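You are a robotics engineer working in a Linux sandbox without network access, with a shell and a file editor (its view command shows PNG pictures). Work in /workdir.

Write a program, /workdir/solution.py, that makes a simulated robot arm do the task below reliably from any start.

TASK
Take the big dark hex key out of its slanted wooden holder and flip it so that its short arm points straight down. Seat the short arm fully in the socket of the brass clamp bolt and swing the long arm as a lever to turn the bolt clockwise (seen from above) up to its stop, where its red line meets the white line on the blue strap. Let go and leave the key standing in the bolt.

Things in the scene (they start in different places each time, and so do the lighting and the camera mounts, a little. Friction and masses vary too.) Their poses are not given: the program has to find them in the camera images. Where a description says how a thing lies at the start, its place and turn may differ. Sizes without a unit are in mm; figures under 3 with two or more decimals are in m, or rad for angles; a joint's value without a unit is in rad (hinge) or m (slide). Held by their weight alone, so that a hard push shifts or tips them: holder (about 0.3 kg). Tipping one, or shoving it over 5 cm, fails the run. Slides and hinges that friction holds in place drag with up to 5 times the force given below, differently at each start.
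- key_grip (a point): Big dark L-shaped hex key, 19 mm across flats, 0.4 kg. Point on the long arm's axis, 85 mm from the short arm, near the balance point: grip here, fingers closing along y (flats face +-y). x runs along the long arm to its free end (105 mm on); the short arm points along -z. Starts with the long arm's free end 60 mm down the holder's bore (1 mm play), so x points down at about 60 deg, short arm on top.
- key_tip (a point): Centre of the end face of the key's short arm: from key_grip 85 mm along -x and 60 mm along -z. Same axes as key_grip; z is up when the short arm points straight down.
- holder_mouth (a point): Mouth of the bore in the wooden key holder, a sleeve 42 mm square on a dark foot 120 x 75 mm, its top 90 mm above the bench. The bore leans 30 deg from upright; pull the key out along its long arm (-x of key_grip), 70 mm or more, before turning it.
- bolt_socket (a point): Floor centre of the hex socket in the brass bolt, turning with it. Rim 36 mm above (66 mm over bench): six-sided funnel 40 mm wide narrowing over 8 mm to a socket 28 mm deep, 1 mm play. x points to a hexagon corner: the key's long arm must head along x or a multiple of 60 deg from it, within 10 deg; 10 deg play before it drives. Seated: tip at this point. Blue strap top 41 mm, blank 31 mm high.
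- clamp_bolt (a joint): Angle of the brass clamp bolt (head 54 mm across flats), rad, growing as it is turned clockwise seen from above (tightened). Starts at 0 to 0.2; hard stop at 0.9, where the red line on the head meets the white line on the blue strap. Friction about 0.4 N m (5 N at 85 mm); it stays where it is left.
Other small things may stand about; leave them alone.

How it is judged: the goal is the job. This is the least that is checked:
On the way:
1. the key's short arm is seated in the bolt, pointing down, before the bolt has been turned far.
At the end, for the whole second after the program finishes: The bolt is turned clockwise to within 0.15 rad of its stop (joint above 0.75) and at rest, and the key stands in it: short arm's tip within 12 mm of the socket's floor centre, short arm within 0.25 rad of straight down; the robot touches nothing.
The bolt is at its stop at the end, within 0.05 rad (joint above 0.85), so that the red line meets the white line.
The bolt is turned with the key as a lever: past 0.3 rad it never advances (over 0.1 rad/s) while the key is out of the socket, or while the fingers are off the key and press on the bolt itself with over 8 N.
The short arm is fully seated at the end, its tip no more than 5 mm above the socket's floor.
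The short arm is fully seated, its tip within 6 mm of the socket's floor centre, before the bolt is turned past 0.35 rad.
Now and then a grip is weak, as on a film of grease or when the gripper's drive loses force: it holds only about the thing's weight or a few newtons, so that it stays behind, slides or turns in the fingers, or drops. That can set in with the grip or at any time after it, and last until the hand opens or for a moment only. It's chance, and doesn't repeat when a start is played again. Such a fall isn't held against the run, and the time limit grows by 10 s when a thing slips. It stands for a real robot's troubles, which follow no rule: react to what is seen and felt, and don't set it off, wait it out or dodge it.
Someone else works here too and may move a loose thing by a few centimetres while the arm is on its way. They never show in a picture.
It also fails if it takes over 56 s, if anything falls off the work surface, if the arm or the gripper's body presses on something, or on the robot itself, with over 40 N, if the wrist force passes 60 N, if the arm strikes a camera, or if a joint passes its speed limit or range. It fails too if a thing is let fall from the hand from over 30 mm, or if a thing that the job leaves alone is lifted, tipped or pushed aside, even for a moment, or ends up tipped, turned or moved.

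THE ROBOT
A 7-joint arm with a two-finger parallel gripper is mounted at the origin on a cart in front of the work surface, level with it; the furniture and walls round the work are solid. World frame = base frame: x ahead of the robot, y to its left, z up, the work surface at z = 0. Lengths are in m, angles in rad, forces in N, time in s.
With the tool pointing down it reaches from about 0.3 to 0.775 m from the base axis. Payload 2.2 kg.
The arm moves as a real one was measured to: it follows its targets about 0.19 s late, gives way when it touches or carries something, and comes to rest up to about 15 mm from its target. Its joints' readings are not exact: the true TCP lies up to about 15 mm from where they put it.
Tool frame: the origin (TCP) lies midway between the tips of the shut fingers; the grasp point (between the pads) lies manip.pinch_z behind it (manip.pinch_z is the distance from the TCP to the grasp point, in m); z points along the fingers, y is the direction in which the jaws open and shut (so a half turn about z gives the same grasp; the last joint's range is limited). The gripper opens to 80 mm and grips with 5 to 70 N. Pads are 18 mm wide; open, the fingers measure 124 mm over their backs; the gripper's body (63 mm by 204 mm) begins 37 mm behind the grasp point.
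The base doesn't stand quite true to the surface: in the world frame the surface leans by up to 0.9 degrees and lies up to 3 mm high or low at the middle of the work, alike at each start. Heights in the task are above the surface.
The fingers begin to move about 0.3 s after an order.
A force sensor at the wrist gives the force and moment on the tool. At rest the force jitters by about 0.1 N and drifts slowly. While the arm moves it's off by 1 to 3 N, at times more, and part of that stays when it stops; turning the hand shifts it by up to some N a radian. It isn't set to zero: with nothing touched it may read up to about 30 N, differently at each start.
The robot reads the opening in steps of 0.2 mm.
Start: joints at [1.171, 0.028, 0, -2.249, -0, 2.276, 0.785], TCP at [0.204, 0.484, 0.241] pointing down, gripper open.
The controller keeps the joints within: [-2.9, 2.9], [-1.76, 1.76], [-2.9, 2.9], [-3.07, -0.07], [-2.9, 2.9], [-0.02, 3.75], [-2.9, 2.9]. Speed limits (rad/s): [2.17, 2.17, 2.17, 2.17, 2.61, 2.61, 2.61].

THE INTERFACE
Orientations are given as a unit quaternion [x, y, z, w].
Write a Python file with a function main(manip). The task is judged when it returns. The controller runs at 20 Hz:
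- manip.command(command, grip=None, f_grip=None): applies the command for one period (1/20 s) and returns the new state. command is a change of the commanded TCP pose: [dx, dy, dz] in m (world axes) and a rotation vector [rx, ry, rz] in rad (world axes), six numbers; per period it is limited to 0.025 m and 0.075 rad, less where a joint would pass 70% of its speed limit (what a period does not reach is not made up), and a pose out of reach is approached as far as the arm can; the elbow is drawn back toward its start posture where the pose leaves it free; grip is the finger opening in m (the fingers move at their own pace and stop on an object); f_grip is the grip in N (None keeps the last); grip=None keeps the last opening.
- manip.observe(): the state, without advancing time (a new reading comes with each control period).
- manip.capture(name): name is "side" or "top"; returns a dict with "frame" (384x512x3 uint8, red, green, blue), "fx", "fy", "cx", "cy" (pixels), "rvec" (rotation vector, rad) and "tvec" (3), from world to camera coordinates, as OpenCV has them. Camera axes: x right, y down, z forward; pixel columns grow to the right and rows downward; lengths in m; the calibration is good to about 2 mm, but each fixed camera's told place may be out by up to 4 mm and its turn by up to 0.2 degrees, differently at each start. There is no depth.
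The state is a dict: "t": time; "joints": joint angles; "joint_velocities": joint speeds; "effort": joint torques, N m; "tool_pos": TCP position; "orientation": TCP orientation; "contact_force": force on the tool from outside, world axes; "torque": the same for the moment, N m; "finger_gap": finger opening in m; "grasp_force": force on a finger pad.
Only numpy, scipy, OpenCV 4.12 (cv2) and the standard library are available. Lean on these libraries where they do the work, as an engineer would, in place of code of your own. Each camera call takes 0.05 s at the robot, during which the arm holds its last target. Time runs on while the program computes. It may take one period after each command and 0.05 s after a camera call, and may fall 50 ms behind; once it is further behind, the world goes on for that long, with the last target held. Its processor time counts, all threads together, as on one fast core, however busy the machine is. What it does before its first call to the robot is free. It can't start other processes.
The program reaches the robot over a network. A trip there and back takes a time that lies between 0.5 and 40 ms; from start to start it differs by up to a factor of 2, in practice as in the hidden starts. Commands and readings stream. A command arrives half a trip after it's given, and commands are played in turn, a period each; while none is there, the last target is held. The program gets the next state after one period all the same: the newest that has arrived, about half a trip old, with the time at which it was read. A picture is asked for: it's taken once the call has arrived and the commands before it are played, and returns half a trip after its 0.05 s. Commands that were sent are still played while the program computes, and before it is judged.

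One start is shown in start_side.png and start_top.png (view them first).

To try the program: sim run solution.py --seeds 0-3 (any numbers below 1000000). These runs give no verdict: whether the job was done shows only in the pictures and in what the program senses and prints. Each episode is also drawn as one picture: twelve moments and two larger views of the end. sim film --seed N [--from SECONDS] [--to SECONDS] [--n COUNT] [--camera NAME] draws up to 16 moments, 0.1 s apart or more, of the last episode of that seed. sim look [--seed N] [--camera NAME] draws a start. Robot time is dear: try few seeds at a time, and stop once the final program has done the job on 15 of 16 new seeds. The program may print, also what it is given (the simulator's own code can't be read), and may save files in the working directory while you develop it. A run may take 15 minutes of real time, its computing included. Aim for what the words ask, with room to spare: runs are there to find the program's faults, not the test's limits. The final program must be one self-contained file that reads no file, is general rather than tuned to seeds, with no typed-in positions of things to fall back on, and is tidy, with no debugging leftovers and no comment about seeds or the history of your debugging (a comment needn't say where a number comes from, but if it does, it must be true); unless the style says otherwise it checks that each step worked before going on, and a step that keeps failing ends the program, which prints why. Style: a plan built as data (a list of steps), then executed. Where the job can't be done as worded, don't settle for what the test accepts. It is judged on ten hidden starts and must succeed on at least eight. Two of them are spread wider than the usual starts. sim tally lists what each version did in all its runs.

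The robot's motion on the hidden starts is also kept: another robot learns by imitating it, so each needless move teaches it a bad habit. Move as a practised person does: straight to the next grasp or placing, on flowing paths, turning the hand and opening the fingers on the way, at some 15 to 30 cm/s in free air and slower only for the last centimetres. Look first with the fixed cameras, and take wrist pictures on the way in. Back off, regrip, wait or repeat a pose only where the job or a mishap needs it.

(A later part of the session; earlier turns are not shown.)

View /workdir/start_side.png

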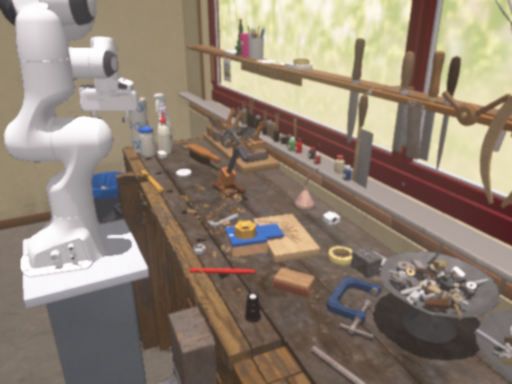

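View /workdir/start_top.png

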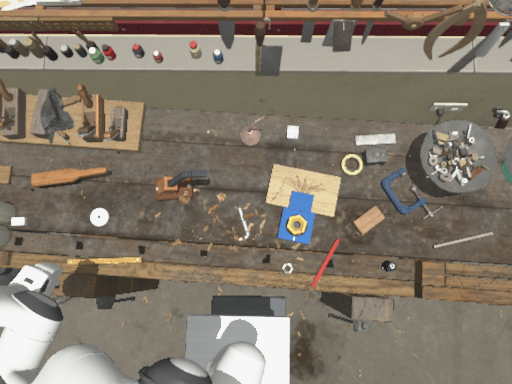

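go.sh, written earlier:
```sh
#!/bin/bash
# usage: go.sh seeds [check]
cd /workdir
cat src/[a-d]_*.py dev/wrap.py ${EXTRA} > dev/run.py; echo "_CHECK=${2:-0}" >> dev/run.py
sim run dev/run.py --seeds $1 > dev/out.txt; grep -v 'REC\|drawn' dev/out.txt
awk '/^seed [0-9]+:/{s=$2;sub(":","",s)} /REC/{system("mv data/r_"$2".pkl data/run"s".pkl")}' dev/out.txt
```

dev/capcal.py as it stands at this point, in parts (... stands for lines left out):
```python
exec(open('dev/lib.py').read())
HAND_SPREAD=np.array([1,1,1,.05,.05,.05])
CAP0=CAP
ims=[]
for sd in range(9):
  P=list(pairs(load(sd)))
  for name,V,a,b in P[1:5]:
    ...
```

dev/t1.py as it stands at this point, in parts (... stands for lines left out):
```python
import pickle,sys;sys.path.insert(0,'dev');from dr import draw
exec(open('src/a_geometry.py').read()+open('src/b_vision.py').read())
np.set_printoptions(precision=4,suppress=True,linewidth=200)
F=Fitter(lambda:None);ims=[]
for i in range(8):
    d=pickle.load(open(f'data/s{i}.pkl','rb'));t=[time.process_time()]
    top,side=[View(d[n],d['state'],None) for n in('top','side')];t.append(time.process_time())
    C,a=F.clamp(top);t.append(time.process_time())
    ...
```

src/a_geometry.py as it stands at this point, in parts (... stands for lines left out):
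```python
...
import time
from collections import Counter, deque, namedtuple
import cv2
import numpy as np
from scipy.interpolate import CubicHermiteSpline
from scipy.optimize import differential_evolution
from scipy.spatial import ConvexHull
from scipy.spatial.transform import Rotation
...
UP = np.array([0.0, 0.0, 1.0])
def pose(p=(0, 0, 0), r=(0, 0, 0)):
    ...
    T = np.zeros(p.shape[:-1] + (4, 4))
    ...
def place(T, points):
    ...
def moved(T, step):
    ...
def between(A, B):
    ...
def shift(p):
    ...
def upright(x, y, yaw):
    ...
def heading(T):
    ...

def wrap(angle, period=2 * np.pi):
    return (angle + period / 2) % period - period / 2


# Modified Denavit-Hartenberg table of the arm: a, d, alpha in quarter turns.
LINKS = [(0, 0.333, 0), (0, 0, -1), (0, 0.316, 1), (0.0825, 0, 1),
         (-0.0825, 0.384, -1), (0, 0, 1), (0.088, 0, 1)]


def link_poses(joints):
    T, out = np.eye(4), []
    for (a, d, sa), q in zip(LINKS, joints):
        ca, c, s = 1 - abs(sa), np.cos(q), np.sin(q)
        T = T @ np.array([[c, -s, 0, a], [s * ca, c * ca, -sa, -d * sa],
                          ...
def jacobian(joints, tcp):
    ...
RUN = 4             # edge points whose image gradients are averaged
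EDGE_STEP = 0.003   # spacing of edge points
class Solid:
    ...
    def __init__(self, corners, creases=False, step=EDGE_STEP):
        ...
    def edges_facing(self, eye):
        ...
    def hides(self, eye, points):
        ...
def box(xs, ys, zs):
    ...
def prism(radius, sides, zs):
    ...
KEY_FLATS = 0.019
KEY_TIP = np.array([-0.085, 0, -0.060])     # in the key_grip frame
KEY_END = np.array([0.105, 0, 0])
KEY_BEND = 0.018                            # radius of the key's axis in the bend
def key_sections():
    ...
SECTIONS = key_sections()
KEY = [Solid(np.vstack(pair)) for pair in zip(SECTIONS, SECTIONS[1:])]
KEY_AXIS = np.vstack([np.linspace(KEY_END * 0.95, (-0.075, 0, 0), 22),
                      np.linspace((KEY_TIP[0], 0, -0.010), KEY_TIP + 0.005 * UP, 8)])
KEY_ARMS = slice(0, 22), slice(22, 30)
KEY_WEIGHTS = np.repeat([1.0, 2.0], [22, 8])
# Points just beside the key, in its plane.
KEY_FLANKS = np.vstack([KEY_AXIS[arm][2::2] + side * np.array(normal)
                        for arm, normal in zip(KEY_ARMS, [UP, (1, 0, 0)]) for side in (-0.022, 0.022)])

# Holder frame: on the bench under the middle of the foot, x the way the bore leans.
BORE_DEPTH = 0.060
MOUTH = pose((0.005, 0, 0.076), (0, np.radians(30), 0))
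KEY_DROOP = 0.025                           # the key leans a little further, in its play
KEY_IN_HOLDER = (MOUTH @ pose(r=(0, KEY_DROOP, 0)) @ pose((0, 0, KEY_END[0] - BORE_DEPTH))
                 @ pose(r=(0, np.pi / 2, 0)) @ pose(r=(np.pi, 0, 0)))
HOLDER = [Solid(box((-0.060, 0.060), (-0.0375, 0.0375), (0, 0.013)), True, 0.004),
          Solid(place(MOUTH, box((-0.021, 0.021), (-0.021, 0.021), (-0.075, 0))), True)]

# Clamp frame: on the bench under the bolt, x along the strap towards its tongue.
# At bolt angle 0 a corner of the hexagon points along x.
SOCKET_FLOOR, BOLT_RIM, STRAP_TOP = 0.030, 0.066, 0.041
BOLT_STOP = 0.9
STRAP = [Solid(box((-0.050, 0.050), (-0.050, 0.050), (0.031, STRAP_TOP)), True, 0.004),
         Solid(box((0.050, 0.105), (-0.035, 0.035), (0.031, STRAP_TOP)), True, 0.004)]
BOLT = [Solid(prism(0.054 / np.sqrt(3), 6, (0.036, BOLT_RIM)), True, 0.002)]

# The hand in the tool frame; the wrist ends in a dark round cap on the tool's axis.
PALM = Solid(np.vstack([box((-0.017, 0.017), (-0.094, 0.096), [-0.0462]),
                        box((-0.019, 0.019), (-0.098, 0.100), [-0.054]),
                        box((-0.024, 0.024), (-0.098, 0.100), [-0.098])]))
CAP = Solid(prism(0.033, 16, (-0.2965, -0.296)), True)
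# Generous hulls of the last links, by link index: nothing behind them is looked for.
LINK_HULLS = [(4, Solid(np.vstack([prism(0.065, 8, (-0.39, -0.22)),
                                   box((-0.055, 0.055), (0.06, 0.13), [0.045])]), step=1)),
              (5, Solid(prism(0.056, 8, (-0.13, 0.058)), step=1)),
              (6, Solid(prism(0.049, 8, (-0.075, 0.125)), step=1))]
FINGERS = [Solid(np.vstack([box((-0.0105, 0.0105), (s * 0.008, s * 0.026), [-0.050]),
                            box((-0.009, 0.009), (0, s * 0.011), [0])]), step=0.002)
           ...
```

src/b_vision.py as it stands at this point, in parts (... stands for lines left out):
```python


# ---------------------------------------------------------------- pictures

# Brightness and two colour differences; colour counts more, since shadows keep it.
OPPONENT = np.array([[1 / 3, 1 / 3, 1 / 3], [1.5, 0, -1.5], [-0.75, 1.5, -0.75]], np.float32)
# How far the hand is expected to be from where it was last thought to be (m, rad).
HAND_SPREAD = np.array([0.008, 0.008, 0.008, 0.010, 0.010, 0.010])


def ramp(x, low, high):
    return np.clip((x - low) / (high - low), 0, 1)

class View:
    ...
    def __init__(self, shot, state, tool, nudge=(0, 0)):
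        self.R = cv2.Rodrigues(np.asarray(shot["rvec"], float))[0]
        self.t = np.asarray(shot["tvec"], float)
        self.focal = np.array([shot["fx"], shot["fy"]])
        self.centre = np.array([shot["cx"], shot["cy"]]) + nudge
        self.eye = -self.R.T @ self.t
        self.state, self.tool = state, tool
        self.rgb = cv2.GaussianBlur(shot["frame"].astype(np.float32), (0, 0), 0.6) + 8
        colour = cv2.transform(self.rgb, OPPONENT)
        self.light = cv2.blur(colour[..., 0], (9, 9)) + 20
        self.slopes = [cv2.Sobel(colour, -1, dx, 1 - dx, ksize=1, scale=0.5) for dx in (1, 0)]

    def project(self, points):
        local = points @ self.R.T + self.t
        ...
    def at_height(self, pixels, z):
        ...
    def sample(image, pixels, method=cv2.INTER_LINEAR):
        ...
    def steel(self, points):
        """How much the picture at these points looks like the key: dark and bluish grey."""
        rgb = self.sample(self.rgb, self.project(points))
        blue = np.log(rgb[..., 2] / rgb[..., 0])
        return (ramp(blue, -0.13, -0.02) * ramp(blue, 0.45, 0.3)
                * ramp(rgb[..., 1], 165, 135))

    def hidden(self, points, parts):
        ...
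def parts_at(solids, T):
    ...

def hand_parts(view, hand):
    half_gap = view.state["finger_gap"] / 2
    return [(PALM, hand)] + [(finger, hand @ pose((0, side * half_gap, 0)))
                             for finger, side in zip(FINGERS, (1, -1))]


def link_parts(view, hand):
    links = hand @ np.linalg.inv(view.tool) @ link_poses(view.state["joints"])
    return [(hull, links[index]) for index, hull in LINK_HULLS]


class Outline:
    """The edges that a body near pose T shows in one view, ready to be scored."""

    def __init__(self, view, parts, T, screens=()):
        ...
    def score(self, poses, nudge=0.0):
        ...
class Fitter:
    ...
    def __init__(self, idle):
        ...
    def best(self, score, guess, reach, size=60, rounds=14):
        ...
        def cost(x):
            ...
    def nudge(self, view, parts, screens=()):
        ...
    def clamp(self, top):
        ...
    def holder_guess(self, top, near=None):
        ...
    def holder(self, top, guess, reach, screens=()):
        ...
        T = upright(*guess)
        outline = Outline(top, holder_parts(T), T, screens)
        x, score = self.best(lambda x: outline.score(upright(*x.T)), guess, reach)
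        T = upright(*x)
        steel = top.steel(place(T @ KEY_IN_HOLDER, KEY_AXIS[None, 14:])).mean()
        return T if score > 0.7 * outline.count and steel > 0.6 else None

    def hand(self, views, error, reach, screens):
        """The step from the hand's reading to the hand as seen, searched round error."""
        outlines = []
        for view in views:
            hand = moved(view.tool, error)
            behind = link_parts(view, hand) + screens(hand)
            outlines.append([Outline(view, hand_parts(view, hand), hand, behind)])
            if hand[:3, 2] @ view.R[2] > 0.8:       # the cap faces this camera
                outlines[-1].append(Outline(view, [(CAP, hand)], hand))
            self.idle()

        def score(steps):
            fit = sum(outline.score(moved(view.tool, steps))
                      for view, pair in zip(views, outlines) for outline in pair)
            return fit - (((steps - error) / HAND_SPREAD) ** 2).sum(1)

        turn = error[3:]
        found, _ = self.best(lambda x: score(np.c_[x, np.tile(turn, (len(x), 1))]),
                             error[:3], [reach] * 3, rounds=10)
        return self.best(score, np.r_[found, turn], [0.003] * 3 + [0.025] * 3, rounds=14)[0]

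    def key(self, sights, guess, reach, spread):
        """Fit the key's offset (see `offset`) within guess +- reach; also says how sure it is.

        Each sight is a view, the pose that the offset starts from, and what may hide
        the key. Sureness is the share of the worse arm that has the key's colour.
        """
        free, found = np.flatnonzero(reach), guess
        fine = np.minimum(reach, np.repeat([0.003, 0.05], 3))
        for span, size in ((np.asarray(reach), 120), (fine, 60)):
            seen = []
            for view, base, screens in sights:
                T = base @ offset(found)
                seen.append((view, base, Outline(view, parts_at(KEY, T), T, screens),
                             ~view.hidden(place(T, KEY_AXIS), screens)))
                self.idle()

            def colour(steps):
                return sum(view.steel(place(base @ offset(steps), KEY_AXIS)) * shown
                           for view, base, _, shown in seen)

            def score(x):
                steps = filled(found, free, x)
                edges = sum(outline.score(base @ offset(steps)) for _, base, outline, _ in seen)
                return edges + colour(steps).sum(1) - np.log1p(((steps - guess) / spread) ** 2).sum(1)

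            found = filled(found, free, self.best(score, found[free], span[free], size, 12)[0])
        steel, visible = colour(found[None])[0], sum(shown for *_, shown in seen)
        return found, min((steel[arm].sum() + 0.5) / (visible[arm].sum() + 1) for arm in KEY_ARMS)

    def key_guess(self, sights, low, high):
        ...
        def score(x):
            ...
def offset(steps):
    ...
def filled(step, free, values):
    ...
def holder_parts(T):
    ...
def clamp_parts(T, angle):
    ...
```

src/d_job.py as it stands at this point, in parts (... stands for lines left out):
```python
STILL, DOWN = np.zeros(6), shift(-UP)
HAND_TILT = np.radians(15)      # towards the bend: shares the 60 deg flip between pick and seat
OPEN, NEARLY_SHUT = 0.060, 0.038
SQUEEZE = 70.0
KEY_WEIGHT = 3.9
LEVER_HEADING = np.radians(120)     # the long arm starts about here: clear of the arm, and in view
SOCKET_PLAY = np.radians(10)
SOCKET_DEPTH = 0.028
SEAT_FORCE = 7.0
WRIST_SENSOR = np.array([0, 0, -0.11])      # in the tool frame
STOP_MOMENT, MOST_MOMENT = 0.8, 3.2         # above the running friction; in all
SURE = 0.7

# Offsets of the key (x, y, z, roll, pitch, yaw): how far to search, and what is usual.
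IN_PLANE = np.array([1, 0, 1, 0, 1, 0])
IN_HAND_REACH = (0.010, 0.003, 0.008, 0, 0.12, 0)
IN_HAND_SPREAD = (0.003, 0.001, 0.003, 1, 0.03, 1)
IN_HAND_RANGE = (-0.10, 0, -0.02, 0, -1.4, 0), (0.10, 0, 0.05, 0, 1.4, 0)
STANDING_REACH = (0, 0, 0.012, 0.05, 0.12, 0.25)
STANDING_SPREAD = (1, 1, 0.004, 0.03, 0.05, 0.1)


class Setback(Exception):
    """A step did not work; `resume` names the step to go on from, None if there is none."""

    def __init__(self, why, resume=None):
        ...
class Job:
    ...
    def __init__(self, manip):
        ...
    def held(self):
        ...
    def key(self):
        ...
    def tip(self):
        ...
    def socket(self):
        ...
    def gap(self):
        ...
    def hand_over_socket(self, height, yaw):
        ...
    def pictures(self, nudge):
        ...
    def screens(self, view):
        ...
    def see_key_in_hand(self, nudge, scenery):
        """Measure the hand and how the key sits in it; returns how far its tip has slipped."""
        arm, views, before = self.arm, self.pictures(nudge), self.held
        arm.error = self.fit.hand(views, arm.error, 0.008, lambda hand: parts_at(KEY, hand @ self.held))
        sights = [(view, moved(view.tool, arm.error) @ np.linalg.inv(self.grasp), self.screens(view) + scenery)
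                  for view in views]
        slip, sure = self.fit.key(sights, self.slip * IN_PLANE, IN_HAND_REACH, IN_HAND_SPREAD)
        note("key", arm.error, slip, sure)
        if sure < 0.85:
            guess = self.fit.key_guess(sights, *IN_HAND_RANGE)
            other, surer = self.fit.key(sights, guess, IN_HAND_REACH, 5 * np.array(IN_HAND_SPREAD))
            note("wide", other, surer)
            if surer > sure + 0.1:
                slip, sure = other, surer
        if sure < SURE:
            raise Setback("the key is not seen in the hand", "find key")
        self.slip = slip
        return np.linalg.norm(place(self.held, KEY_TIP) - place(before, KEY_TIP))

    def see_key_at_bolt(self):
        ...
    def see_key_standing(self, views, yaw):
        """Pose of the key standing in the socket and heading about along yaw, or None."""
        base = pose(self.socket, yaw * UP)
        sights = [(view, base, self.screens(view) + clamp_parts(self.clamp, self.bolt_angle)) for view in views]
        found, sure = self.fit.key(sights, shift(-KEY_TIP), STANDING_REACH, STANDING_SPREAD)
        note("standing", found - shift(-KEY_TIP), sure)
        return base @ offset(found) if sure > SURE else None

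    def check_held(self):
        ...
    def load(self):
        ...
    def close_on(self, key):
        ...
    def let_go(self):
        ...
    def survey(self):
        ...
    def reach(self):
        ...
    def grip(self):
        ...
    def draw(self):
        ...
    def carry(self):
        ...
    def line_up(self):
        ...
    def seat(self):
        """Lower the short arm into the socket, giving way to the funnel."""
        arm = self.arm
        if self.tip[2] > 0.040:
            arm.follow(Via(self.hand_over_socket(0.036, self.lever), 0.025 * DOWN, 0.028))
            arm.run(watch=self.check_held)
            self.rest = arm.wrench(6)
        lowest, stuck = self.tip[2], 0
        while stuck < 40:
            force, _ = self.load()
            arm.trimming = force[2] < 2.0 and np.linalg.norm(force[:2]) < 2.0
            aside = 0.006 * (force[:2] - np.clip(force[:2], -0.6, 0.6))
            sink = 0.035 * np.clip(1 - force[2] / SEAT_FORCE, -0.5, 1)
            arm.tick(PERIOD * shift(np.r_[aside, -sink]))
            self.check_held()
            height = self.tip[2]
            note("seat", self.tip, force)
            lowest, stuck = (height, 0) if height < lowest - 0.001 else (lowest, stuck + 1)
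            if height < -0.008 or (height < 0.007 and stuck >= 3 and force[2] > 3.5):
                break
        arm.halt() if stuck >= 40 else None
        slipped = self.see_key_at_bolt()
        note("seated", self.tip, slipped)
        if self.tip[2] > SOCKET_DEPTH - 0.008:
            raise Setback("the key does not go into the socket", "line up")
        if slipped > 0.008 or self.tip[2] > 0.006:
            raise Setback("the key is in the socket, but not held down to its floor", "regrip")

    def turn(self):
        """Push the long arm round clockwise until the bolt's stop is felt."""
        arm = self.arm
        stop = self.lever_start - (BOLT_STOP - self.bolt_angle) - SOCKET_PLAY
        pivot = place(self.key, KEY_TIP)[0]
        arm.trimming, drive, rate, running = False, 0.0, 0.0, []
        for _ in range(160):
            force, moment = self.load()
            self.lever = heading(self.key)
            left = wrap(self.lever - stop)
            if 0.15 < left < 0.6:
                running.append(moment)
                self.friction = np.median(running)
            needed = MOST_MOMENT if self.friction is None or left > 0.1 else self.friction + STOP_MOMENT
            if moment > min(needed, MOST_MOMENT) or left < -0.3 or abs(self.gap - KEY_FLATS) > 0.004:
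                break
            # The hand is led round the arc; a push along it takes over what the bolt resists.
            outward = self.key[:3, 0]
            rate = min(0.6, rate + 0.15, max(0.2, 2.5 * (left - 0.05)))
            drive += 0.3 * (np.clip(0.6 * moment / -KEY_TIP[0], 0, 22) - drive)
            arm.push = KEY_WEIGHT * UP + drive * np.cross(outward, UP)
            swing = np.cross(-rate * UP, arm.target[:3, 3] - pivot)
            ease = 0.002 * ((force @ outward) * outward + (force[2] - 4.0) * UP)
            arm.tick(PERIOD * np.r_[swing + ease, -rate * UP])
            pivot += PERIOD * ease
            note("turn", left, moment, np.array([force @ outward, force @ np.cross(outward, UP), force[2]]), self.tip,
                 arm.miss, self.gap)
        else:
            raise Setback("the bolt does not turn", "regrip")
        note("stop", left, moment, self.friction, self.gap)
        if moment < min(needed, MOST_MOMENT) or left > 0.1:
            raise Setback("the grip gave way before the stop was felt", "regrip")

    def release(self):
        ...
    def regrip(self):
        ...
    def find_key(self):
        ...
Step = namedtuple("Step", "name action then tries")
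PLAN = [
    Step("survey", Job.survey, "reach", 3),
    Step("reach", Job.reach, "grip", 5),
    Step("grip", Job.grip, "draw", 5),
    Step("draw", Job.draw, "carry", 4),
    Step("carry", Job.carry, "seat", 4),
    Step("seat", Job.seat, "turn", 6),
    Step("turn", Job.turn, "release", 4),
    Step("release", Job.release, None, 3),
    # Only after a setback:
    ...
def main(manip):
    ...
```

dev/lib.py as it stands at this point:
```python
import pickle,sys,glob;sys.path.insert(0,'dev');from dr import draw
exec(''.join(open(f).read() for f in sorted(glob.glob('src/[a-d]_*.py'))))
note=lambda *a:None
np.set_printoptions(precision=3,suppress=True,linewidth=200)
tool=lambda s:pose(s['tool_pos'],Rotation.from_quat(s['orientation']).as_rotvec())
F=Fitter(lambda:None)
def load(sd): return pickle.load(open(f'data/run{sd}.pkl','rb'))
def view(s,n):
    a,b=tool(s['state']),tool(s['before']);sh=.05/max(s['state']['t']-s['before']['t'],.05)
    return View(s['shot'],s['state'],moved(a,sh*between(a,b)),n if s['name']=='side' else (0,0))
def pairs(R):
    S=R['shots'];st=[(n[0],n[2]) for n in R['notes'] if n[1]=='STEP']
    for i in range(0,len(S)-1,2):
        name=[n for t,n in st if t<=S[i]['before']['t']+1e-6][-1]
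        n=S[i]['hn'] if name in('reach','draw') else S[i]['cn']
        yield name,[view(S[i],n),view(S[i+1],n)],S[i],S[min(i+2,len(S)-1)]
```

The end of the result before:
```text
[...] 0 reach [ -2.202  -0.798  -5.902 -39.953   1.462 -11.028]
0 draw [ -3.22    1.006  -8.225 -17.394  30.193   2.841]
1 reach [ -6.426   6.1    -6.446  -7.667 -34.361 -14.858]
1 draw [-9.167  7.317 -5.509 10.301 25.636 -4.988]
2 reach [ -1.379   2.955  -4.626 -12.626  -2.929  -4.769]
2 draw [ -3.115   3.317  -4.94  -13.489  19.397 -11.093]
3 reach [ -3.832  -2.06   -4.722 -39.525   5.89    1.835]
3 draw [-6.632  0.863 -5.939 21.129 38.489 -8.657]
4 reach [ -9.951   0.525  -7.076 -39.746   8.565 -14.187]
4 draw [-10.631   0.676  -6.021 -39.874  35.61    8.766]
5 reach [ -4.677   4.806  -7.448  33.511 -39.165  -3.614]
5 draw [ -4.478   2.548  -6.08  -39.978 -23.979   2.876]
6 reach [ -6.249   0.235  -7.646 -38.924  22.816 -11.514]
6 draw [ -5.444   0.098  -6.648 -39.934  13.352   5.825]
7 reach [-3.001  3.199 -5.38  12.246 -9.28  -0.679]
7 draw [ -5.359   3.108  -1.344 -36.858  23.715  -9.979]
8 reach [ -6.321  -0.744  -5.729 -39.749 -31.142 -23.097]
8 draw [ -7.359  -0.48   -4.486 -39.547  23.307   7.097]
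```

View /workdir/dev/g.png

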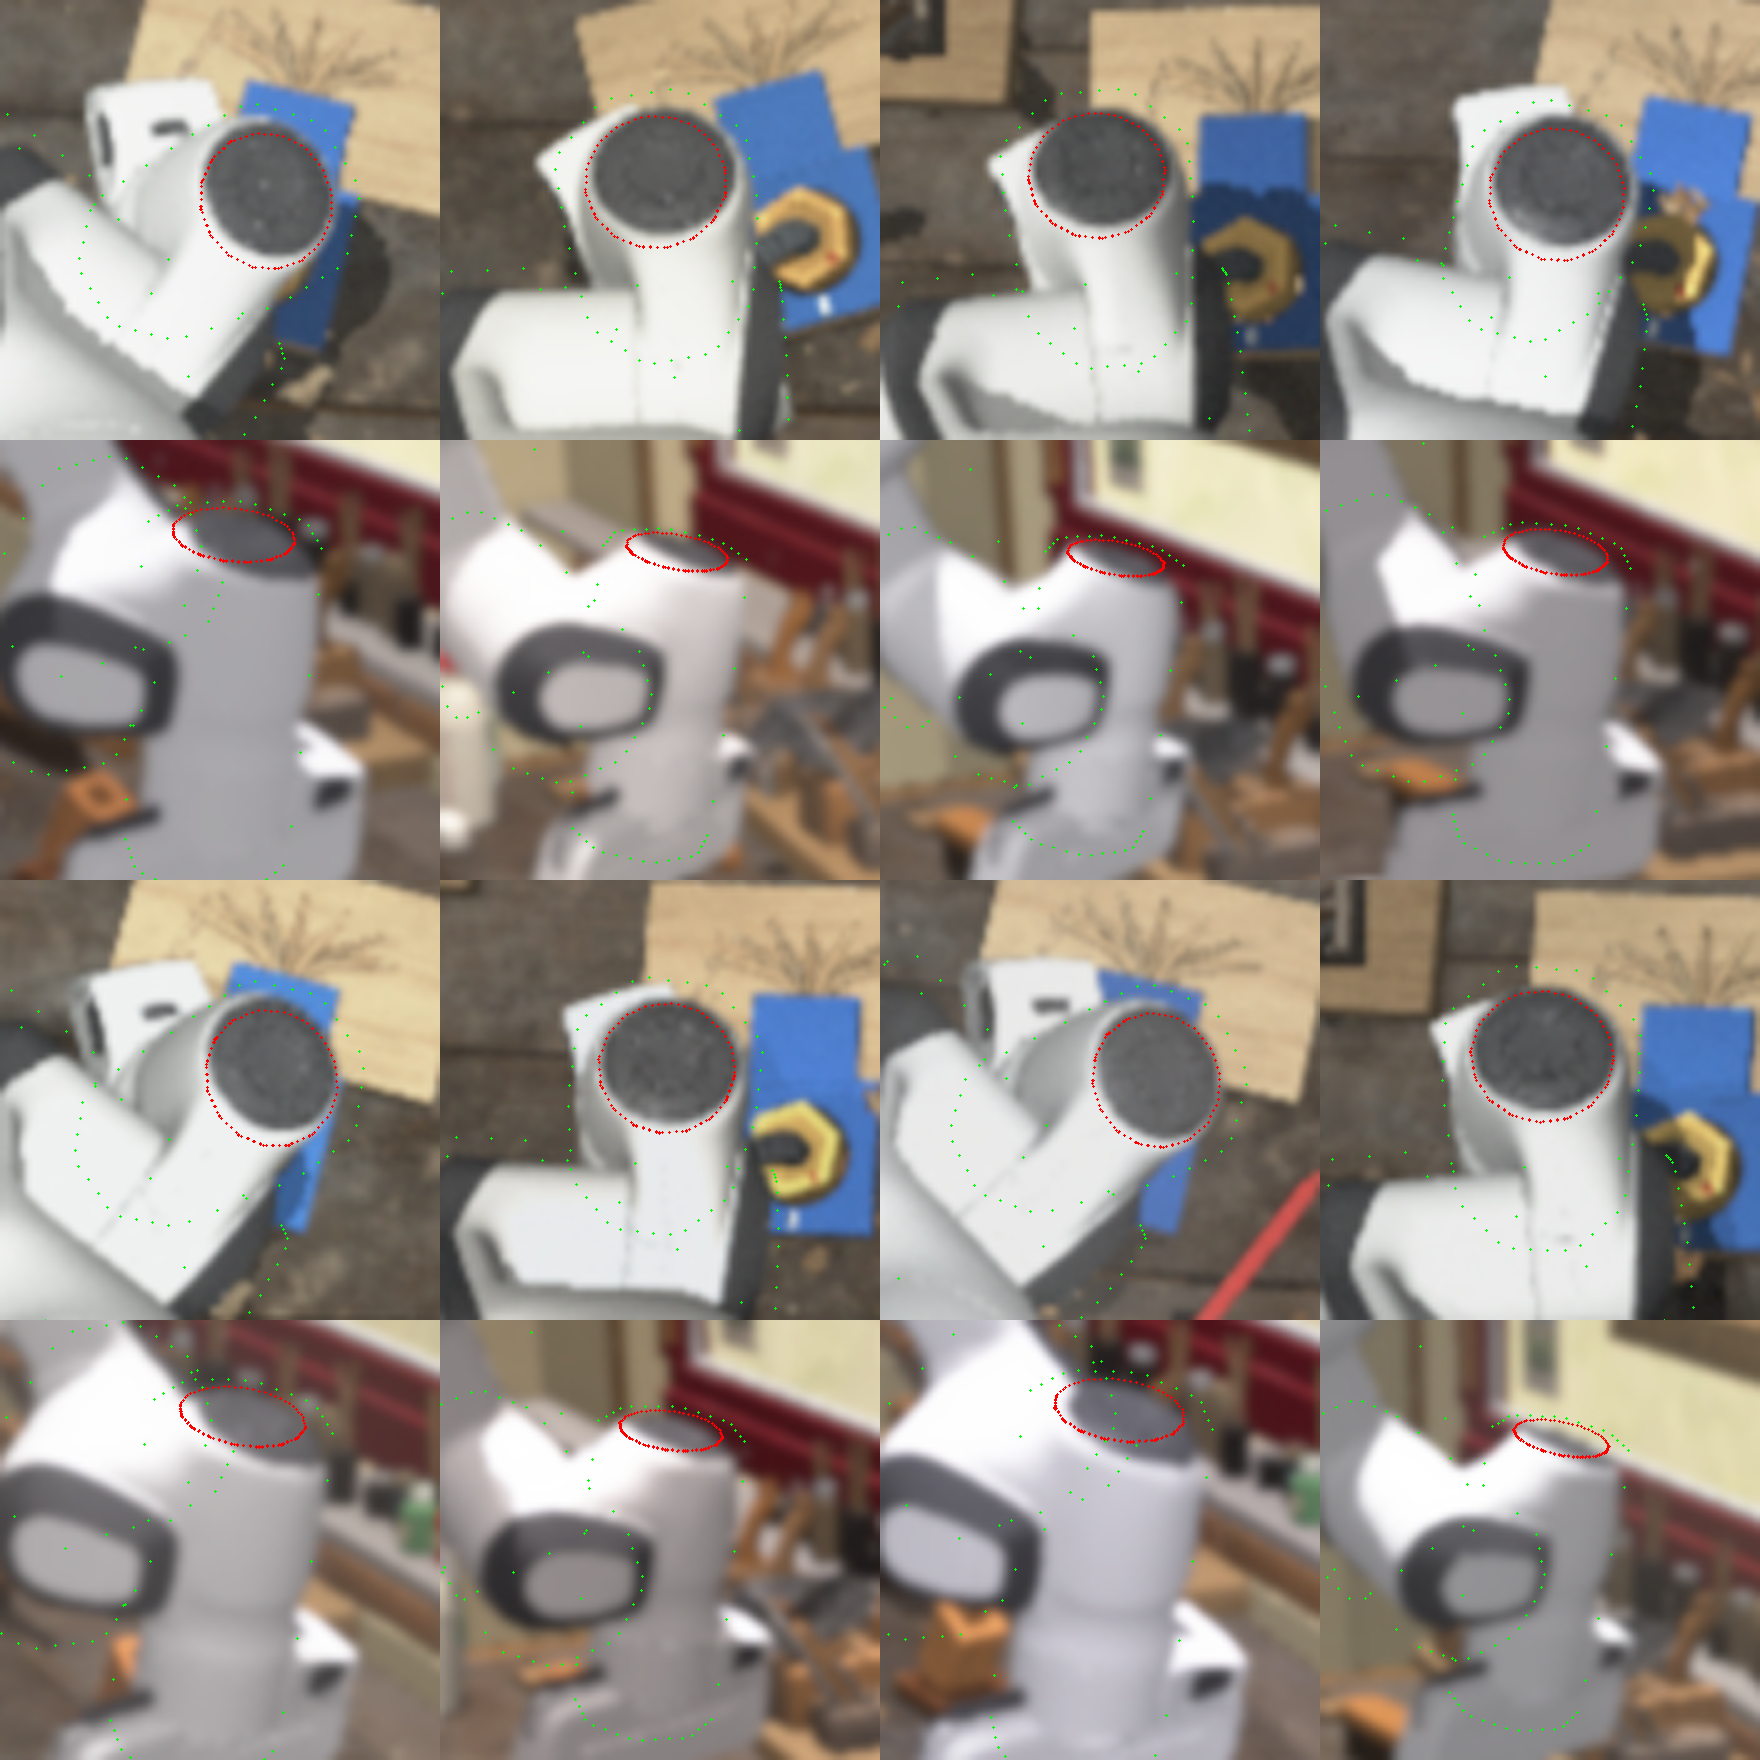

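```bash
cd /workdir; cat > dev/capcal.py <<'E'
exec(open('dev/lib.py').read())
from scipy.optimize import minimize
def L6(v,H): return H@np.linalg.inv(v.tool)@link_poses(v.state['joints'])[5]
def cap(g): # link 6 frame: joint 7 axis at x=.088, cap towards +y
    T=pose((g[0],g[1],0),(0,0,-g[2]))@pose(r=(-np.pi/2,0,0));return Solid(place(T,prism(g[3],16,(0,.0005))),True)
def body(g):
    xf,xm,yp,yn,zf,ch,fo,ft,zb,fl,fx=g
    P=Solid(np.vstack([box((-xf+ch/2,xf-ch/2),(-yn+ch,yp-ch),[zf]),box((-xf,xf),(-yn,yp),[zf-.008]),box((-xm,xm),(-yn,yp),[zb])]))
    Fi=[Solid(np.vstack([box((-0.0105, 0.0105), (s * fx, s * fo), [-0.050]),box((-0.009, 0.009), (0, s * ft), [fl])]), step=0.002) for s in (1, -1)]
    return P,Fi
D=[]
for sd in range(9):
  for name,V,a,b in list(pairs(load(sd)))[1:5]:
    if name not in('reach','draw','carry','seat'):continue
    e=b['error'].copy();e[3:]=0
    D.append(dict(sd=sd,name=name,V=V,e=e,key=lambda H,b=b,name=name:parts_at(KEY,H@b['held'] if name!='reach' else b['holder']@KEY_IN_HOLDER)))
gc=np.array([.091,.075,.2,.032]);gb=np.array([.019,.024,.100,.098,-.0462,.004,.026,.011,-.105,0,.008])
def fit(d,gc,gb,r=.0015,size=30,rounds=5,c=None):
    global PALM,FINGERS
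    O=[]
    for k,v in enumerate(d['V']):
        H=moved(v.tool,d['e']);o=Outline(v,hand_parts(v,H),H,link_parts(v,H)+d['key'](H))
        keep=o.points.reshape(-1,5,3)[:,:4,2].mean(1)>gb[8]+.002;o.points=o.points.reshape(-1,5,3)[keep].reshape(-1,3);o.count=keep.sum()
        if not(k==0 and d['name'] in('carry','seat')): O.append((v,o))
        if k==0: O.append((v,Outline(v,[(c,L6(v,H))],H)))
    x,s=F.best(lambda x:sum(o.score(moved(v.tool,np.c_[x,0*x])) for v,o in O),d['e'][:3],[r]*3,size,rounds)
    return x,s/sum(o.count for v,o in O)
def total(gc,gb,upd=False):
    global PALM,FINGERS
    PALM,FINGERS=body(gb);c=cap(gc);s=0
    for d in D:
        x,sc=fit(d,gc,gb,*((.005,60,12) if upd else ()),c=c);s+=sc
        if upd: d['e'][:3]=x
    return s/len(D)
print(total(gc,gb,True))
for it in range(2):
  for g,j,st in [(gc,0,.0015),(gc,1,.002),(gc,2,.06),(gc,3,.001)]+[(gb,j,.0015) for j in (0,1,2,3,4,6,7,9,10)]:
    c=g[j]+st*np.arange(-1,2);sc=[]
    for a in c: g[j]=a;sc.append(total(gc,gb))
    g[j]=c[np.argmax(sc)];print(j,round(g[j],4),np.round(sc,3))
  print(total(gc,gb,True),gc.tolist(),gb.tolist())
for d in D: print(d['sd'],d['name'],d['e'][:3]*1e3)
E
time OMP_NUM_THREADS=1 python3 dev/capcal.py
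```

```text
1.2586401791047603
0 0.091 [1.251 1.259 1.259]
1 0.073 [1.26  1.259 1.245]
2 0.14 [1.267 1.26  1.24 ]
3 0.033 [1.221 1.267 1.289]
0 0.0175 [1.292 1.289 1.28 ]
1 0.0225 [1.296 1.292 1.287]
2 0.0985 [1.301 1.296 1.286]
3 0.0965 [1.302 1.301 1.295]
4 -0.0447 [1.282 1.302 1.306]
6 0.0275 [1.298 1.306 1.311]
7 0.0125 [1.298 1.311 1.321]
9 0.0 [1.317 1.321 1.315]
10 0.0095 [1.317 1.321 1.325]
1.3261838795692777 [0.091, 0.073, 0.14, 0.033] [0.017499999999999998, 0.0225, 0.0985, 0.0965, -0.0447, 0.004, 0.0275, 0.012499999999999999, -0.105, 0.0, 0.0095]
0 0.0925 [1.306 1.326 1.338]
1 0.073 [1.331 1.338 1.331]
2 0.2 [1.318 1.338 1.339]
3 0.034 [1.297 1.339 1.352]
0 0.0175 [1.351 1.352 1.346]
1 0.021 [1.353 1.352 1.349]
2 0.0985 [1.352 1.353 1.351]
3 0.095 [1.354 1.353 1.348]
4 -0.0447 [1.352 1.354 1.35 ]
6 0.029 [1.35  1.354 1.356]
7 0.0125 [1.351 1.356 1.355]
9 0.0 [1.353 1.356 1.348]
10 0.011 [1.352 1.356 1.36 ]
1.3598711666769876 [0.0925, 0.073, 0.2, 0.034] [0.017499999999999998, 0.020999999999999998, 0.0985, 0.095, -0.0447, 0.004, 0.029, 0.012499999999999999, -0.105, 0.0, 0.011]
0 reach [-2.407  1.925 -5.395]
0 draw [-2.66   0.331 -6.882]
0 carry [-3.332  2.662 -1.64 ]
0 seat [-2.251  3.637 -3.568]
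1 reach [-6.419  7.086 -5.397]
1 draw [-7.37   5.801 -4.697]
1 carry [-8.621  3.486 -1.261]
1 seat [-8.648  3.759 -3.643]
2 reach [-0.632  4.174 -4.726]
2 draw [-1.605  2.899 -3.951]
2 carry [-2.172  1.203 -2.026]
2 seat [-3.221 -0.449 -0.753]
3 reach [-2.972  0.088 -5.313]
3 draw [-3.291 -0.765 -3.574]
3 carry [-5.207 -0.596 -4.949]
3 seat [-6.205 -1.328 -3.201]
4 reach [-9.398  2.288 -5.693]
4 draw [-9.75   1.084 -6.492]
4 carry [-9.914  4.595 -1.202]
4 seat [-10.034   5.552  -0.991]
5 reach [-5.244  4.179 -3.858]
5 draw [-5.542  3.733 -2.46 ]
5 carry [-6.236 -0.059 -3.103]
5 seat [-6.823 -0.81  -1.715]
6 reach [-5.644  2.899 -7.475]
6 draw [-5.224  0.999 -7.039]
6 carry [-3.676  2.817 -1.901]
6 seat [-3.717  3.462 -2.178]
7 reach [-2.686  3.335 -2.549]
7 draw [-3.05   2.593 -1.917]
7 carry [-5.438  0.37  -2.296]
7 seat [-6.063 -0.022 -2.625]
8 reach [-6.751  1.711 -3.61 ]
8 draw [-7.096 -0.011 -4.453]
8 carry [-5.245  2.578 -1.18 ]

real	0m35.755s
user	0m35.533s
sys	0m0.208s
```

```bash
cd /workdir; python3 - <<'E'
a=open('src/a_geometry.py').read()
i=a.index("# The hand in the tool frame");j=a.index("# Generous hulls")
a=a[:i]+'''# The hand in the tool frame. Its body runs on behind PALM_BACK, so no edge shows there.
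PALM_BACK = -0.105
PALM = Solid(np.vstack([box((-0.0155, 0.0155), (-0.091, 0.0945), [-0.045]),
                        box((-0.0175, 0.0175), (-0.095, 0.0985), [-0.053]),
                        box((-0.021, 0.021), (-0.095, 0.0985), [PALM_BACK])]))
FINGERS = [Solid(np.vstack([box((-0.0105, 0.0105), (side * 0.011, side * 0.029), [-0.050]),
                            box((-0.009, 0.009), (0, side * 0.0125), [0])]), step=0.002)
           for side in (1, -1)]
# The dark round cap on the wrist, in the frame of the sixth link.
CAP = Solid(place(pose((0.093, 0.073, 0), (0, 0, -0.2)) @ pose(r=(-np.pi / 2, 0, 0)),
                  prism(0.0345, 16, (0, 0.0005))), True)
'''+a[j:a.rindex("FINGERS =")]
open('src/a_geometry.py','w').write(a)
b=open('src/b_vision.py').read()
i=b.index("# How far the hand is expected");j=b.index("\n\ndef ramp")
b=b[:i]+'''WORKSPACE = box(np.linspace(0.38, 0.65, 15), np.linspace(-0.4, 0.4, 30), [0])
'''+b[j:]
b=b.replace('''for dx in (1, 0)]
''','''for dx in (1, 0)]
        bench = self.sample(self.rgb, self.project(WORKSPACE[None]))[0]
        self.bench_blue = np.percentile(np.log(bench[:, 2] / bench[:, 0]), 40)
''')
b=b.replace('''dark and bluish grey."""''','''dark, bluer than the bench."""''')
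b=b.replace('''        blue = np.log(rgb[..., 2] / rgb[..., 0])
        return (ramp(blue, -0.13, -0.02) * ramp(blue, 0.45, 0.3)
                * ramp(rgb[..., 1], 165, 135))''','''        blue = np.log(rgb[..., 2] / rgb[..., 0]) - self.bench_blue
        return ramp(blue, 0.10, 0.19) * ramp(blue, 0.70, 0.55) * ramp(rgb[..., 1], 175, 145)''')
b=b.replace('''def link_parts(view, hand):
    links = hand @ np.linalg.inv(view.tool) @ link_poses(view.state["joints"])
''','''def links_behind(view, hand):
    joints = view.state["joints"]
    links = link_poses(joints)
    return hand @ np.linalg.inv(links[-1] @ TOOL_ON_FLANGE) @ links


def link_parts(view, hand):
    links = links_behind(view, hand)
''').replace('''    joints = view.state["joints"]
    links = link_poses(joints)
''','''    links = link_poses(view.state["joints"])
''')
i=b.index("    def hand(self");j=b.index("    def key(self")
b=b[:i]+'''    def hand(self, views, error, reach, screens):
        """The step from the hand's reading to the hand as seen, searched round error."""
        outlines = []
        for view in views:
            hand = moved(view.tool, error)
            facing = hand[:3, 2] @ (hand[:3, 3] - view.eye) / np.linalg.norm(hand[:3, 3] - view.eye)
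            if facing > 0.3:
                outlines.append((view, Outline(view, [(CAP, links_behind(view, hand)[5])], hand)))
            if facing < 0.9:        # seen from straight behind, the wrist covers the hand
                back = Solid(box((-0.03, 0.03), (-0.11, 0.11), (PALM_BACK - 0.002, PALM_BACK + 0.001)), step=1)
                behind = link_parts(view, hand) + screens(hand) + [(back, hand)]
                outlines.append((view, Outline(view, hand_parts(view, hand), hand, behind)))
            self.idle()

        def score(x):
            fit = sum(outline.score(moved(view.tool, np.c_[x, 0 * x])) for view, outline in outlines)
            return fit - ((x - error[:3]) ** 2).sum(1) / reach ** 2

        found, _ = self.best(score, error[:3], [reach] * 3, size=90, rounds=8)
        return shift(self.best(score, found, [0.003] * 3, size=45, rounds=8)[0])

'''+b[j:]
b=b.replace('''                back = Solid(box((-0.03, 0.03), (-0.11, 0.11), (PALM_BACK - 0.002, PALM_BACK + 0.001)), step=1)
''','').replace("[(back, hand)]","[(PALM_REST, hand)]")
open('src/b_vision.py','w').write(b)
a=open('src/a_geometry.py').read()
a=a.replace('''# The hand in the tool frame. Its body runs on behind PALM_BACK, so no edge shows there.
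PALM_BACK = -0.105
''','''# The hand in the tool frame. The back of its body has no plain shape and is only a screen.
''').replace("[PALM_BACK])]))\n","[-0.105])]))\nPALM_REST = Solid(box((-0.024, 0.024), (-0.099, 0.102), (-0.125, -0.103)), step=1)\n")
a=a.replace('''(0.088, 0, 1)]
''','''(0.088, 0, 1)]
TOOL_ON_FLANGE = pose((0, 0, 0.2192), (0, 0, -np.pi / 4))
''')
open('src/a_geometry.py','w').write(a)
b=open('src/b_vision.py').read()
b=b.replace(" + screens(hand) + [(PALM_REST, hand)]"," + screens(hand)").replace("return [(hull, links[index]) for index, hull in LINK_HULLS]","return [(PALM_REST, hand)] + [(hull, links[index]) for index, hull in LINK_HULLS]")
open('src/b_vision.py','w').write(b)
E
cat > dev/replay.py <<'E'
exec(open('dev/lib.py').read())
class FA:
    def __init__(s): s.error=np.zeros(6)
    def idle(s): pass
res=[]
for sd in sys.argv[1:]:
    R=load(sd);P=list(pairs(R));j=Job.__new__(Job);j.arm=FA();j.fit=F;j.slip=np.zeros(6)
    j.grasp=pose(r=(np.pi, 0, 0)) @ pose(r=(0, HAND_TILT, 0)) @ pose((0, 0, .0088));out=[]
    note=lambda *a:out.append('%s %.2f'%(a[0],a[-1]))
    names=[p[0] for p in P]
    if names[:5]!=['survey','reach','draw','carry','seat']: continue
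    seat=P[4][1][1].tool
    for name,V,a,b in P[1:5]:
        j.clamp,j.bolt_angle,j.holder=b['clamp'],b['angle'],b['holder'];j.pictures=lambda n:V;t=time.process_time()
        if name=='reach': j.arm.error=F.hand(V,np.zeros(6),.022,lambda h:holder_parts(j.holder))
        elif name=='draw': j.see_key_in_hand(0,parts_at(HOLDER,j.holder))
        else: j.see_key_at_bolt()
        tip=place(moved(seat,j.arm.error)@j.held,KEY_TIP)[0]-j.socket
        print(sd,name,'err',(j.arm.error[:3]*1e3).round(1),'slip',(j.slip[[0,1,2,4]]*1e3).round(1),'seated tip',(tip*1e3).round(1),out,'%.2fs'%(time.process_time()-t));out.clear()
        if name=='carry':res.append(tip*1e3)
print(np.mean(res,0),np.std(res,0))
E
OMP_NUM_THREADS=1 python3 dev/replay.py 0 1 2 3 4 5 6 7
```

```text
0 reach err [-2.1  0.3 -7. ] slip [0. 0. 0. 0.] seated tip [ 0.8 -2.9 -8.9] [] 0.07s
0 draw err [-1.8  0.1 -7.3] slip [-0.8 -0.6  4.  -7.8] seated tip [ 1.8 -3.3 -5.9] ['key 0.97'] 0.15s
Traceback (most recent call last):
  File "/workdir/dev/replay.py", line 17, in <module>
    else: j.see_key_at_bolt()
          ~~~~~~~~~~~~~~~~~^^
  File "<string>", line 722, in see_key_at_bolt
AttributeError: 'Job' object has no attribute 'clamp_nudge'
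```

```bash
cd /workdir; sed -i 's/j.slip=np.zeros(6)$/j.slip=np.zeros(6);j.clamp_nudge=0/' dev/replay.py; OMP_NUM_THREADS=1 python3 dev/replay.py 0 1 2 3 4 5 6 7
```

```text
0 reach err [-2.1  0.3 -7. ] slip [0. 0. 0. 0.] seated tip [ 0.8 -2.9 -8.9] [] 0.08s
0 draw err [-1.8  0.1 -7.3] slip [-0.8 -0.6  4.  -7.8] seated tip [ 1.8 -3.3 -5.9] ['key 0.97'] 0.16s
0 carry err [-2.   3.5 -3. ] slip [-1.2 -0.2  5.3 -5.7] seated tip [ 1.1 -0.5 -0.2] ['key 0.94'] 0.11s
0 seat err [-2.   3.3 -3. ] slip [-1.4 -0.2  6.3 -8.5] seated tip [ 1.  -0.7  0.7] ['key 0.88'] 0.11s
1 reach err [-7.1  5.  -6.1] slip [0. 0. 0. 0.] seated tip [ 2.6 -0.2 -3. ] [] 0.08s
1 draw err [-7.   4.8 -5.3] slip [ -1.   -0.6   1.7 -19.6] seated tip [ 3.  -0.  -2.1] ['key 0.97'] 0.16s
1 carry err [-8.3  2.8 -1.4] slip [  0.1  -0.2   1.3 -25.5] seated tip [ 0.6 -1.   0.9] ['key 0.96'] 0.13s
1 seat err [-8.7  2.8 -1.1] slip [ -0.6   0.1   0.9 -22.3] seated tip [ 0.5 -1.9  1.1] ['key 0.93'] 0.11s
2 reach err [-1.7  2.  -4.6] slip [0. 0. 0. 0.] seated tip [ 0.8 -1.2  0.3] [] 0.07s
2 draw err [-1.6  1.9 -3.9] slip [ -0.2  -2.5   1.8 -23.2] seated tip [2.5 0.9 0.8] ['key 0.97'] 0.15s
2 carry err [-3.   0.4 -1.9] slip [  0.1  -0.2   1.2 -23.2] seated tip [-1.1 -1.4  2.2] ['key 0.96'] 0.13s
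2 seat err [-3.8 -0.6 -0.4] slip [ -0.6  -0.1   0.7 -26. ] seated tip [-1.6 -3.   3. ] ['key 0.93'] 0.12s
3 reach err [-3.5 -2.  -6.5] slip [0. 0. 0. 0.] seated tip [ 4.3  0.4 -2.4] [] 0.08s
3 draw err [-3.6 -1.8 -3.5] slip [ -0.2  -1.    0.7 -18.4] seated tip [ 5.   1.6 -0.2] ['key 0.97'] 0.17s
3 carry err [-5.3 -1.3 -4.8] slip [ -1.5  -0.    1.4 -17.8] seated tip [ 2.6  0.6 -0.8] ['key 0.96'] 0.13s
3 seat err [-6.2 -1.6 -3.4] slip [ -2.   -0.1   1.4 -20.8] seated tip [1.7 0.1 0.3] ['key 0.93'] 0.12s
4 reach err [-9.7  0.4 -7.2] slip [0. 0. 0. 0.] seated tip [ 1.7 -7.3 -6.1] [] 0.08s
4 draw err [-9.4  0.8 -7. ] slip [  0.9   0.1   1.9 -13.1] seated tip [ 1.4 -5.4 -5.1] ['key 0.97'] 0.16s
4 carry err [-9.2  4.7 -2.1] slip [  2.    0.1   2.4 -15.2] seated tip [ 1.5 -0.3  0.1] ['key 0.94'] 0.11s
4 seat err [-10.4   4.4  -1.2] slip [  1.6  -0.1   2.8 -21.3] seated tip [ 0.5 -0.6  0.9] ['key 0.88'] 0.10s
5 reach err [-5.6  2.3 -5.9] slip [0. 0. 0. 0.] seated tip [ 2.4  1.5 -0.3] [] 0.07s
5 draw err [-5.9  2.6 -1.1] slip [  0.9  -0.2  -0.2 -17.3] seated tip [1.8 3.7 2.8] ['key 0.97'] 0.15s
5 carry err [-6.7 -1.1 -2.1] slip [  1.3  -0.1  -0.4 -24.2] seated tip [0.6 0.8 1. ] ['key 0.96'] 0.13s
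5 seat err [-7.  -1.3 -1.2] slip [  0.7   0.   -1.1 -30.8] seated tip [0.2 0.4 0.7] ['key 0.93'] 0.11s
6 reach err [-5.6  1.5 -9.3] slip [0. 0. 0. 0.] seated tip [-1.9 -4.3 -8.1] [] 0.07s
6 draw err [-5.6  0.8 -7.3] slip [-0.  -0.1  1.  -7.7] seated tip [-1.9 -4.6 -5.7] ['key 0.97'] 0.16s
6 carry err [-3.1  2.9 -2.7] slip [ 0.9 -0.   3.2 -8.3] seated tip [ 0.4 -1.5  1. ] ['key 0.94'] 0.11s
6 seat err [-3.4  3.  -2.4] slip [  0.7  -0.1   3.8 -12.8] seated tip [ 0.2 -1.4  1.5] ['key 0.88'] 0.11s
7 reach err [-3.5  1.5 -3.3] slip [0. 0. 0. 0.] seated tip [ 1.8 -1.9  3.5] [] 0.08s
7 draw err [-3.6  1.5 -2.1] slip [ -0.1  -1.9   0.9 -22.9] seated tip [3.  0.1 3.7] ['key 0.97'] 0.16s
7 carry err [-5.8 -0.5 -2.1] slip [  1.2  -0.3   0.6 -16.2] seated tip [-1.  -1.7  3.9] ['key 0.96'] 0.14s
7 seat err [-6.2 -0.  -2.5] slip [ -0.3  -0.2   1.1 -27.1] seated tip [-1.2 -2.1  3.1] ['key 0.93'] 0.12s
[ 0.59  -0.624  1.027] [1.144 0.902 1.39 ]
```

```bash
cd /workdir; python3 - <<'E'
a=open('src/a_geometry.py').read()
a=a.replace("KEY_DROOP = 0.025 ","KEY_DROOP = 0.033 ")
open('src/a_geometry.py','w').write(a)
d=open('src/d_job.py').read()
d=d.replace("STANDING_REACH = (0, 0, 0.012, 0.05, 0.12, 0.25)","STANDING = np.r_[-KEY_TIP, 0, 0.055, 0]     # from the socket's floor; it sags in its play\nSTANDING_REACH = (0, 0, 0.015, 0.04, 0.06, 0.25)")
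d=d.replace("STANDING_SPREAD = (1, 1, 0.004, 0.03, 0.05, 0.1)","STANDING_SPREAD = (1, 1, 0.002, 0.015, 0.015, 0.1)")
d=d.replace("self.fit.key(sights, shift(-KEY_TIP), STANDING_REACH","self.fit.key(sights, STANDING, STANDING_REACH")
d=d.replace("if sure < 0.85:","if sure < 0.8:").replace("SURE = 0.7","SURE = 0.6")
d=d.replace('''        arm.halt() if stuck >= 40 else None
''','''        if stuck < 40 and height > -0.008:      # take up some of the play while looking
            turned = pose(self.socket) @ pose(r=-0.07 * UP) @ pose(-self.socket) @ arm.target
            arm.velocity = STILL
            arm.follow(Via(turned, between(arm.target, turned) / 0.18, 0.052))
        else:
            arm.halt()
''')
d=d.replace("arm.trimming, drive, rate, running = False, 0.0, 0.0, []","arm.trimming, drive, rate, running = False, 0.0, 0.3, []")
open('src/d_job.py','w').write(d)
E
cat > dev/brief.py <<'E'
import pickle,sys,numpy as np
np.set_printoptions(precision=1,suppress=True,linewidth=220)
for sd in sys.argv[1:]:
    R=pickle.load(open(f'data/run{sd}.pkl','rb'));N=R['notes'];g=lambda k:[n for n in N if n[1]==k]
    print(sd,' '.join('%s@%.1f'%(n[2],n[0]) for n in g('STEP')[2:]),'end %.1f'%R.get('end',0))
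    print('    holder',[(n[2][[0,1,5]]*1e3).round().tolist() for n in g('holder')],'slip',[(n[3][[0,2,4]]*1e3).round().tolist()+[round(float(n[4]),2)] for n in g('key')],'seated',[(n[2]*1e3).round(1).tolist() for n in g('seated')],'stop',[np.round([n[2],n[3],n[4] or 0],2).tolist() for n in g('stop')],'stand',[(n[2][[2,4,5]]*1e3).round().tolist()+[round(float(n[3]),2)] for n in g('standing')])
E
dev/go.sh 8-17; python3 dev/brief.py $(seq 8 17)
```

```text
seed 8: ran (17.19 s)
  peaks (forces smoothed over 0.04 s; joint_speed as a share of its limit): {'wrist_N': 11.02, 'joint_speed': 0.63}
  printed:
    Done: the bolt is at its stop and the key stands in it.
    t end 15.78
seed 9: ran (19.74 s)
  peaks (forces smoothed over 0.04 s; joint_speed as a share of its limit): {'wrist_N': 11.64, 'joint_speed': 0.26}
  printed:
    Done: the bolt is at its stop and the key stands in it.
    t end 18.33
seed 10: ran (19.65 s)
  peaks (forces smoothed over 0.04 s; joint_speed as a share of its limit): {'wrist_N': 6.64, 'joint_speed': 0.28}
  printed:
    Done: the bolt is at its stop and the key stands in it.
    t end 18.25
seed 11: ran (18.11 s)
  peaks (forces smoothed over 0.04 s; joint_speed as a share of its limit): {'wrist_N': 9.15, 'joint_speed': 0.29}
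  printed:
    Done: the bolt is at its stop and the key stands in it.
    t end 16.70
seed 12: ran (19.84 s)
  peaks (forces smoothed over 0.04 s; joint_speed as a share of its limit): {'wrist_N': 5.63, 'joint_speed': 0.23}
  printed:
    Done: the bolt is at its stop and the key stands in it.
    t end 18.43
seed 13: ran (16.57 s)
  peaks (forces smoothed over 0.04 s; joint_speed as a share of its limit): {'wrist_N': 5.21, 'joint_speed': 0.68}
  printed:
    seat: the key is in the socket, but not held down to its floor
    regrip: the key is not seen standing in the bolt
    find key: the key is lost
    Giving up.
    t end 15.16
seed 14: ran (18.11 s)
  peaks (forces smoothed over 0.04 s; joint_speed as a share of its limit): {'wrist_N': 9.22, 'joint_speed': 0.34}
  printed:
    Done: the bolt is at its stop and the key stands in it.
    t end 16.70
seed 15: ran (16.15 s)
  peaks (forces smoothed over 0.04 s; joint_speed as a share of its limit): {'wrist_N': 11.51, 'joint_speed': 0.53}
  printed:
    Done: the bolt is at its stop and the key stands in it.
    t end 14.74
seed 16: ran (19.04 s)
  peaks (forces smoothed over 0.04 s; joint_speed as a share of its limit): {'wrist_N': 9.64, 'joint_speed': 0.34}
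  printed:
    Done: the bolt is at its stop and the key stands in it.
    t end 17.63
seed 17: ran (18.57 s)
  peaks (forces smoothed over 0.04 s; joint_speed as a share of its limit): {'wrist_N': 11.04, 'joint_speed': 0.29}
  printed:
    Done: the bolt is at its stop and the key stands in it.
    t end 17.16
10 run
8 grip@3.0 draw@4.2 carry@5.7 seat@8.0 turn@11.7 release@14.3 end 15.8
    holder [[-0.0, 0.0, 1.0]] slip [[-0.0, 2.0, -2.0, 0.97], [1.0, 2.0, -7.0, 0.94], [0.0, 2.0, -1.0, 0.88]] seated [[-2.2, -4.3, 3.9]] stop [[-0.07, 2.18, 1.23]] stand [[-0.0, 57.0, -18.0, 0.88]]
9 grip@4.6 draw@5.8 carry@7.3 seat@11.5 turn@14.2 release@16.8 end 18.3
    holder [[0.0, 1.0, -2.0]] slip [[-2.0, 1.0, -17.0, 0.97], [-1.0, -1.0, -18.0, 0.97], [-2.0, 1.0, -8.0, 0.93]] seated [[0.1, -1.9, 2.9]] stop [[-0.07, 2.29, 1.34]] stand [[2.0, 54.0, -43.0, 0.93]]
10 grip@4.5 draw@5.7 carry@7.3 seat@10.5 turn@14.0 release@16.7 end 18.2
    holder [[-0.0, 1.0, -1.0]] slip [[-2.0, 0.0, -20.0, 0.97], [-2.0, 1.0, -14.0, 0.96], [-3.0, 1.0, -25.0, 0.93]] seated [[-1.0, -1.8, 1.4]] stop [[-0.08, 1.73, 0.92]] stand [[-1.0, 57.0, -24.0, 0.88]]
11 grip@3.8 draw@4.9 carry@6.4 seat@9.8 turn@12.6 release@15.2 end 16.7
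    holder [[-0.0, 3.0, -5.0]] slip [[-2.0, 0.0, -15.0, 0.97], [0.0, -1.0, -17.0, 0.97], [0.0, -1.0, -20.0, 0.92]] seated [[0.5, 0.8, -0.2]] stop [[-0.06, 2.16, 1.33]] stand [[-0.0, 59.0, -28.0, 0.93]]
12 grip@4.6 draw@5.9 carry@7.4 seat@11.4 turn@14.3 release@16.9 end 18.4
    holder [[0.0, 1.0, -5.0]] slip [[-3.0, 1.0, -17.0, 0.97], [-0.0, 0.0, -8.0, 0.96], [-1.0, 1.0, -11.0, 0.9]] seated [[-2.2, -1.8, 4.5]] stop [[-0.07, 1.71, 0.85]] stand [[-1.0, 59.0, -11.0, 0.62]]
13 grip@2.9 draw@4.1 carry@5.6 seat@8.0 regrip@13.8 find key@14.7 end 15.2
    holder [[0.0, 0.0, 0.0]] slip [[2.0, 0.0, -1.0, 0.97], [-2.0, 1.0, -30.0, 0.94], [-3.0, 1.0, -23.0, 0.9]] seated [[4.9, -1.6, 12.4]] stop [] stand [[1.0, 51.0, -75.0, 0.42]]
14 grip@3.9 draw@5.2 carry@6.7 seat@9.8 turn@12.5 release@15.2 end 16.7
    holder [[0.0, 0.0, -3.0]] slip [[-1.0, 2.0, -19.0, 0.97], [-1.0, 1.0, -23.0, 0.97], [-1.0, 0.0, -23.0, 0.93]] seated [[0.7, 0.2, 0.5]] stop [[-0.07, 2.01, 1.13]] stand [[-0.0, 57.0, -40.0, 0.93]]
15 grip@3.2 draw@4.4 carry@5.9 seat@7.9 turn@10.9 release@13.2 end 14.7
    holder [[-0.0, 0.0, -6.0]] slip [[-2.0, 1.0, -11.0, 0.96], [-1.0, 2.0, -14.0, 0.94], [-1.0, 3.0, -18.0, 0.88]] seated [[1.1, 0.1, -0.1]] stop [[-0.07, 2.11, 1.2]] stand [[-1.0, 59.0, -30.0, 0.88]]
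16 grip@4.1 draw@5.3 carry@6.8 seat@9.7 turn@13.7 release@16.1 end 17.6
    holder [[-0.0, 0.0, -2.0]] slip [[-3.0, 3.0, -7.0, 0.97], [-2.0, 2.0, -7.0, 0.96], [-3.0, 2.0, -5.0, 0.93]] seated [[-0.3, -1.4, 1.2]] stop [[-0.07, 2.15, 1.28]] stand [[-0.0, 53.0, -21.0, 0.88]]
17 grip@4.2 draw@5.4 carry@7.0 seat@10.6 turn@13.3 release@15.6 end 17.2
    holder [[-0.0, 2.0, 3.0]] slip [[-2.0, 2.0, -21.0, 0.97], [-2.0, 0.0, -22.0, 0.96], [-3.0, 0.0, -16.0, 0.93]] seated [[0.7, -1.3, 1.3]] stop [[-0.05, 2.31, 1.47]] stand [[-0.0, 53.0, -19.0, 0.9]]
```

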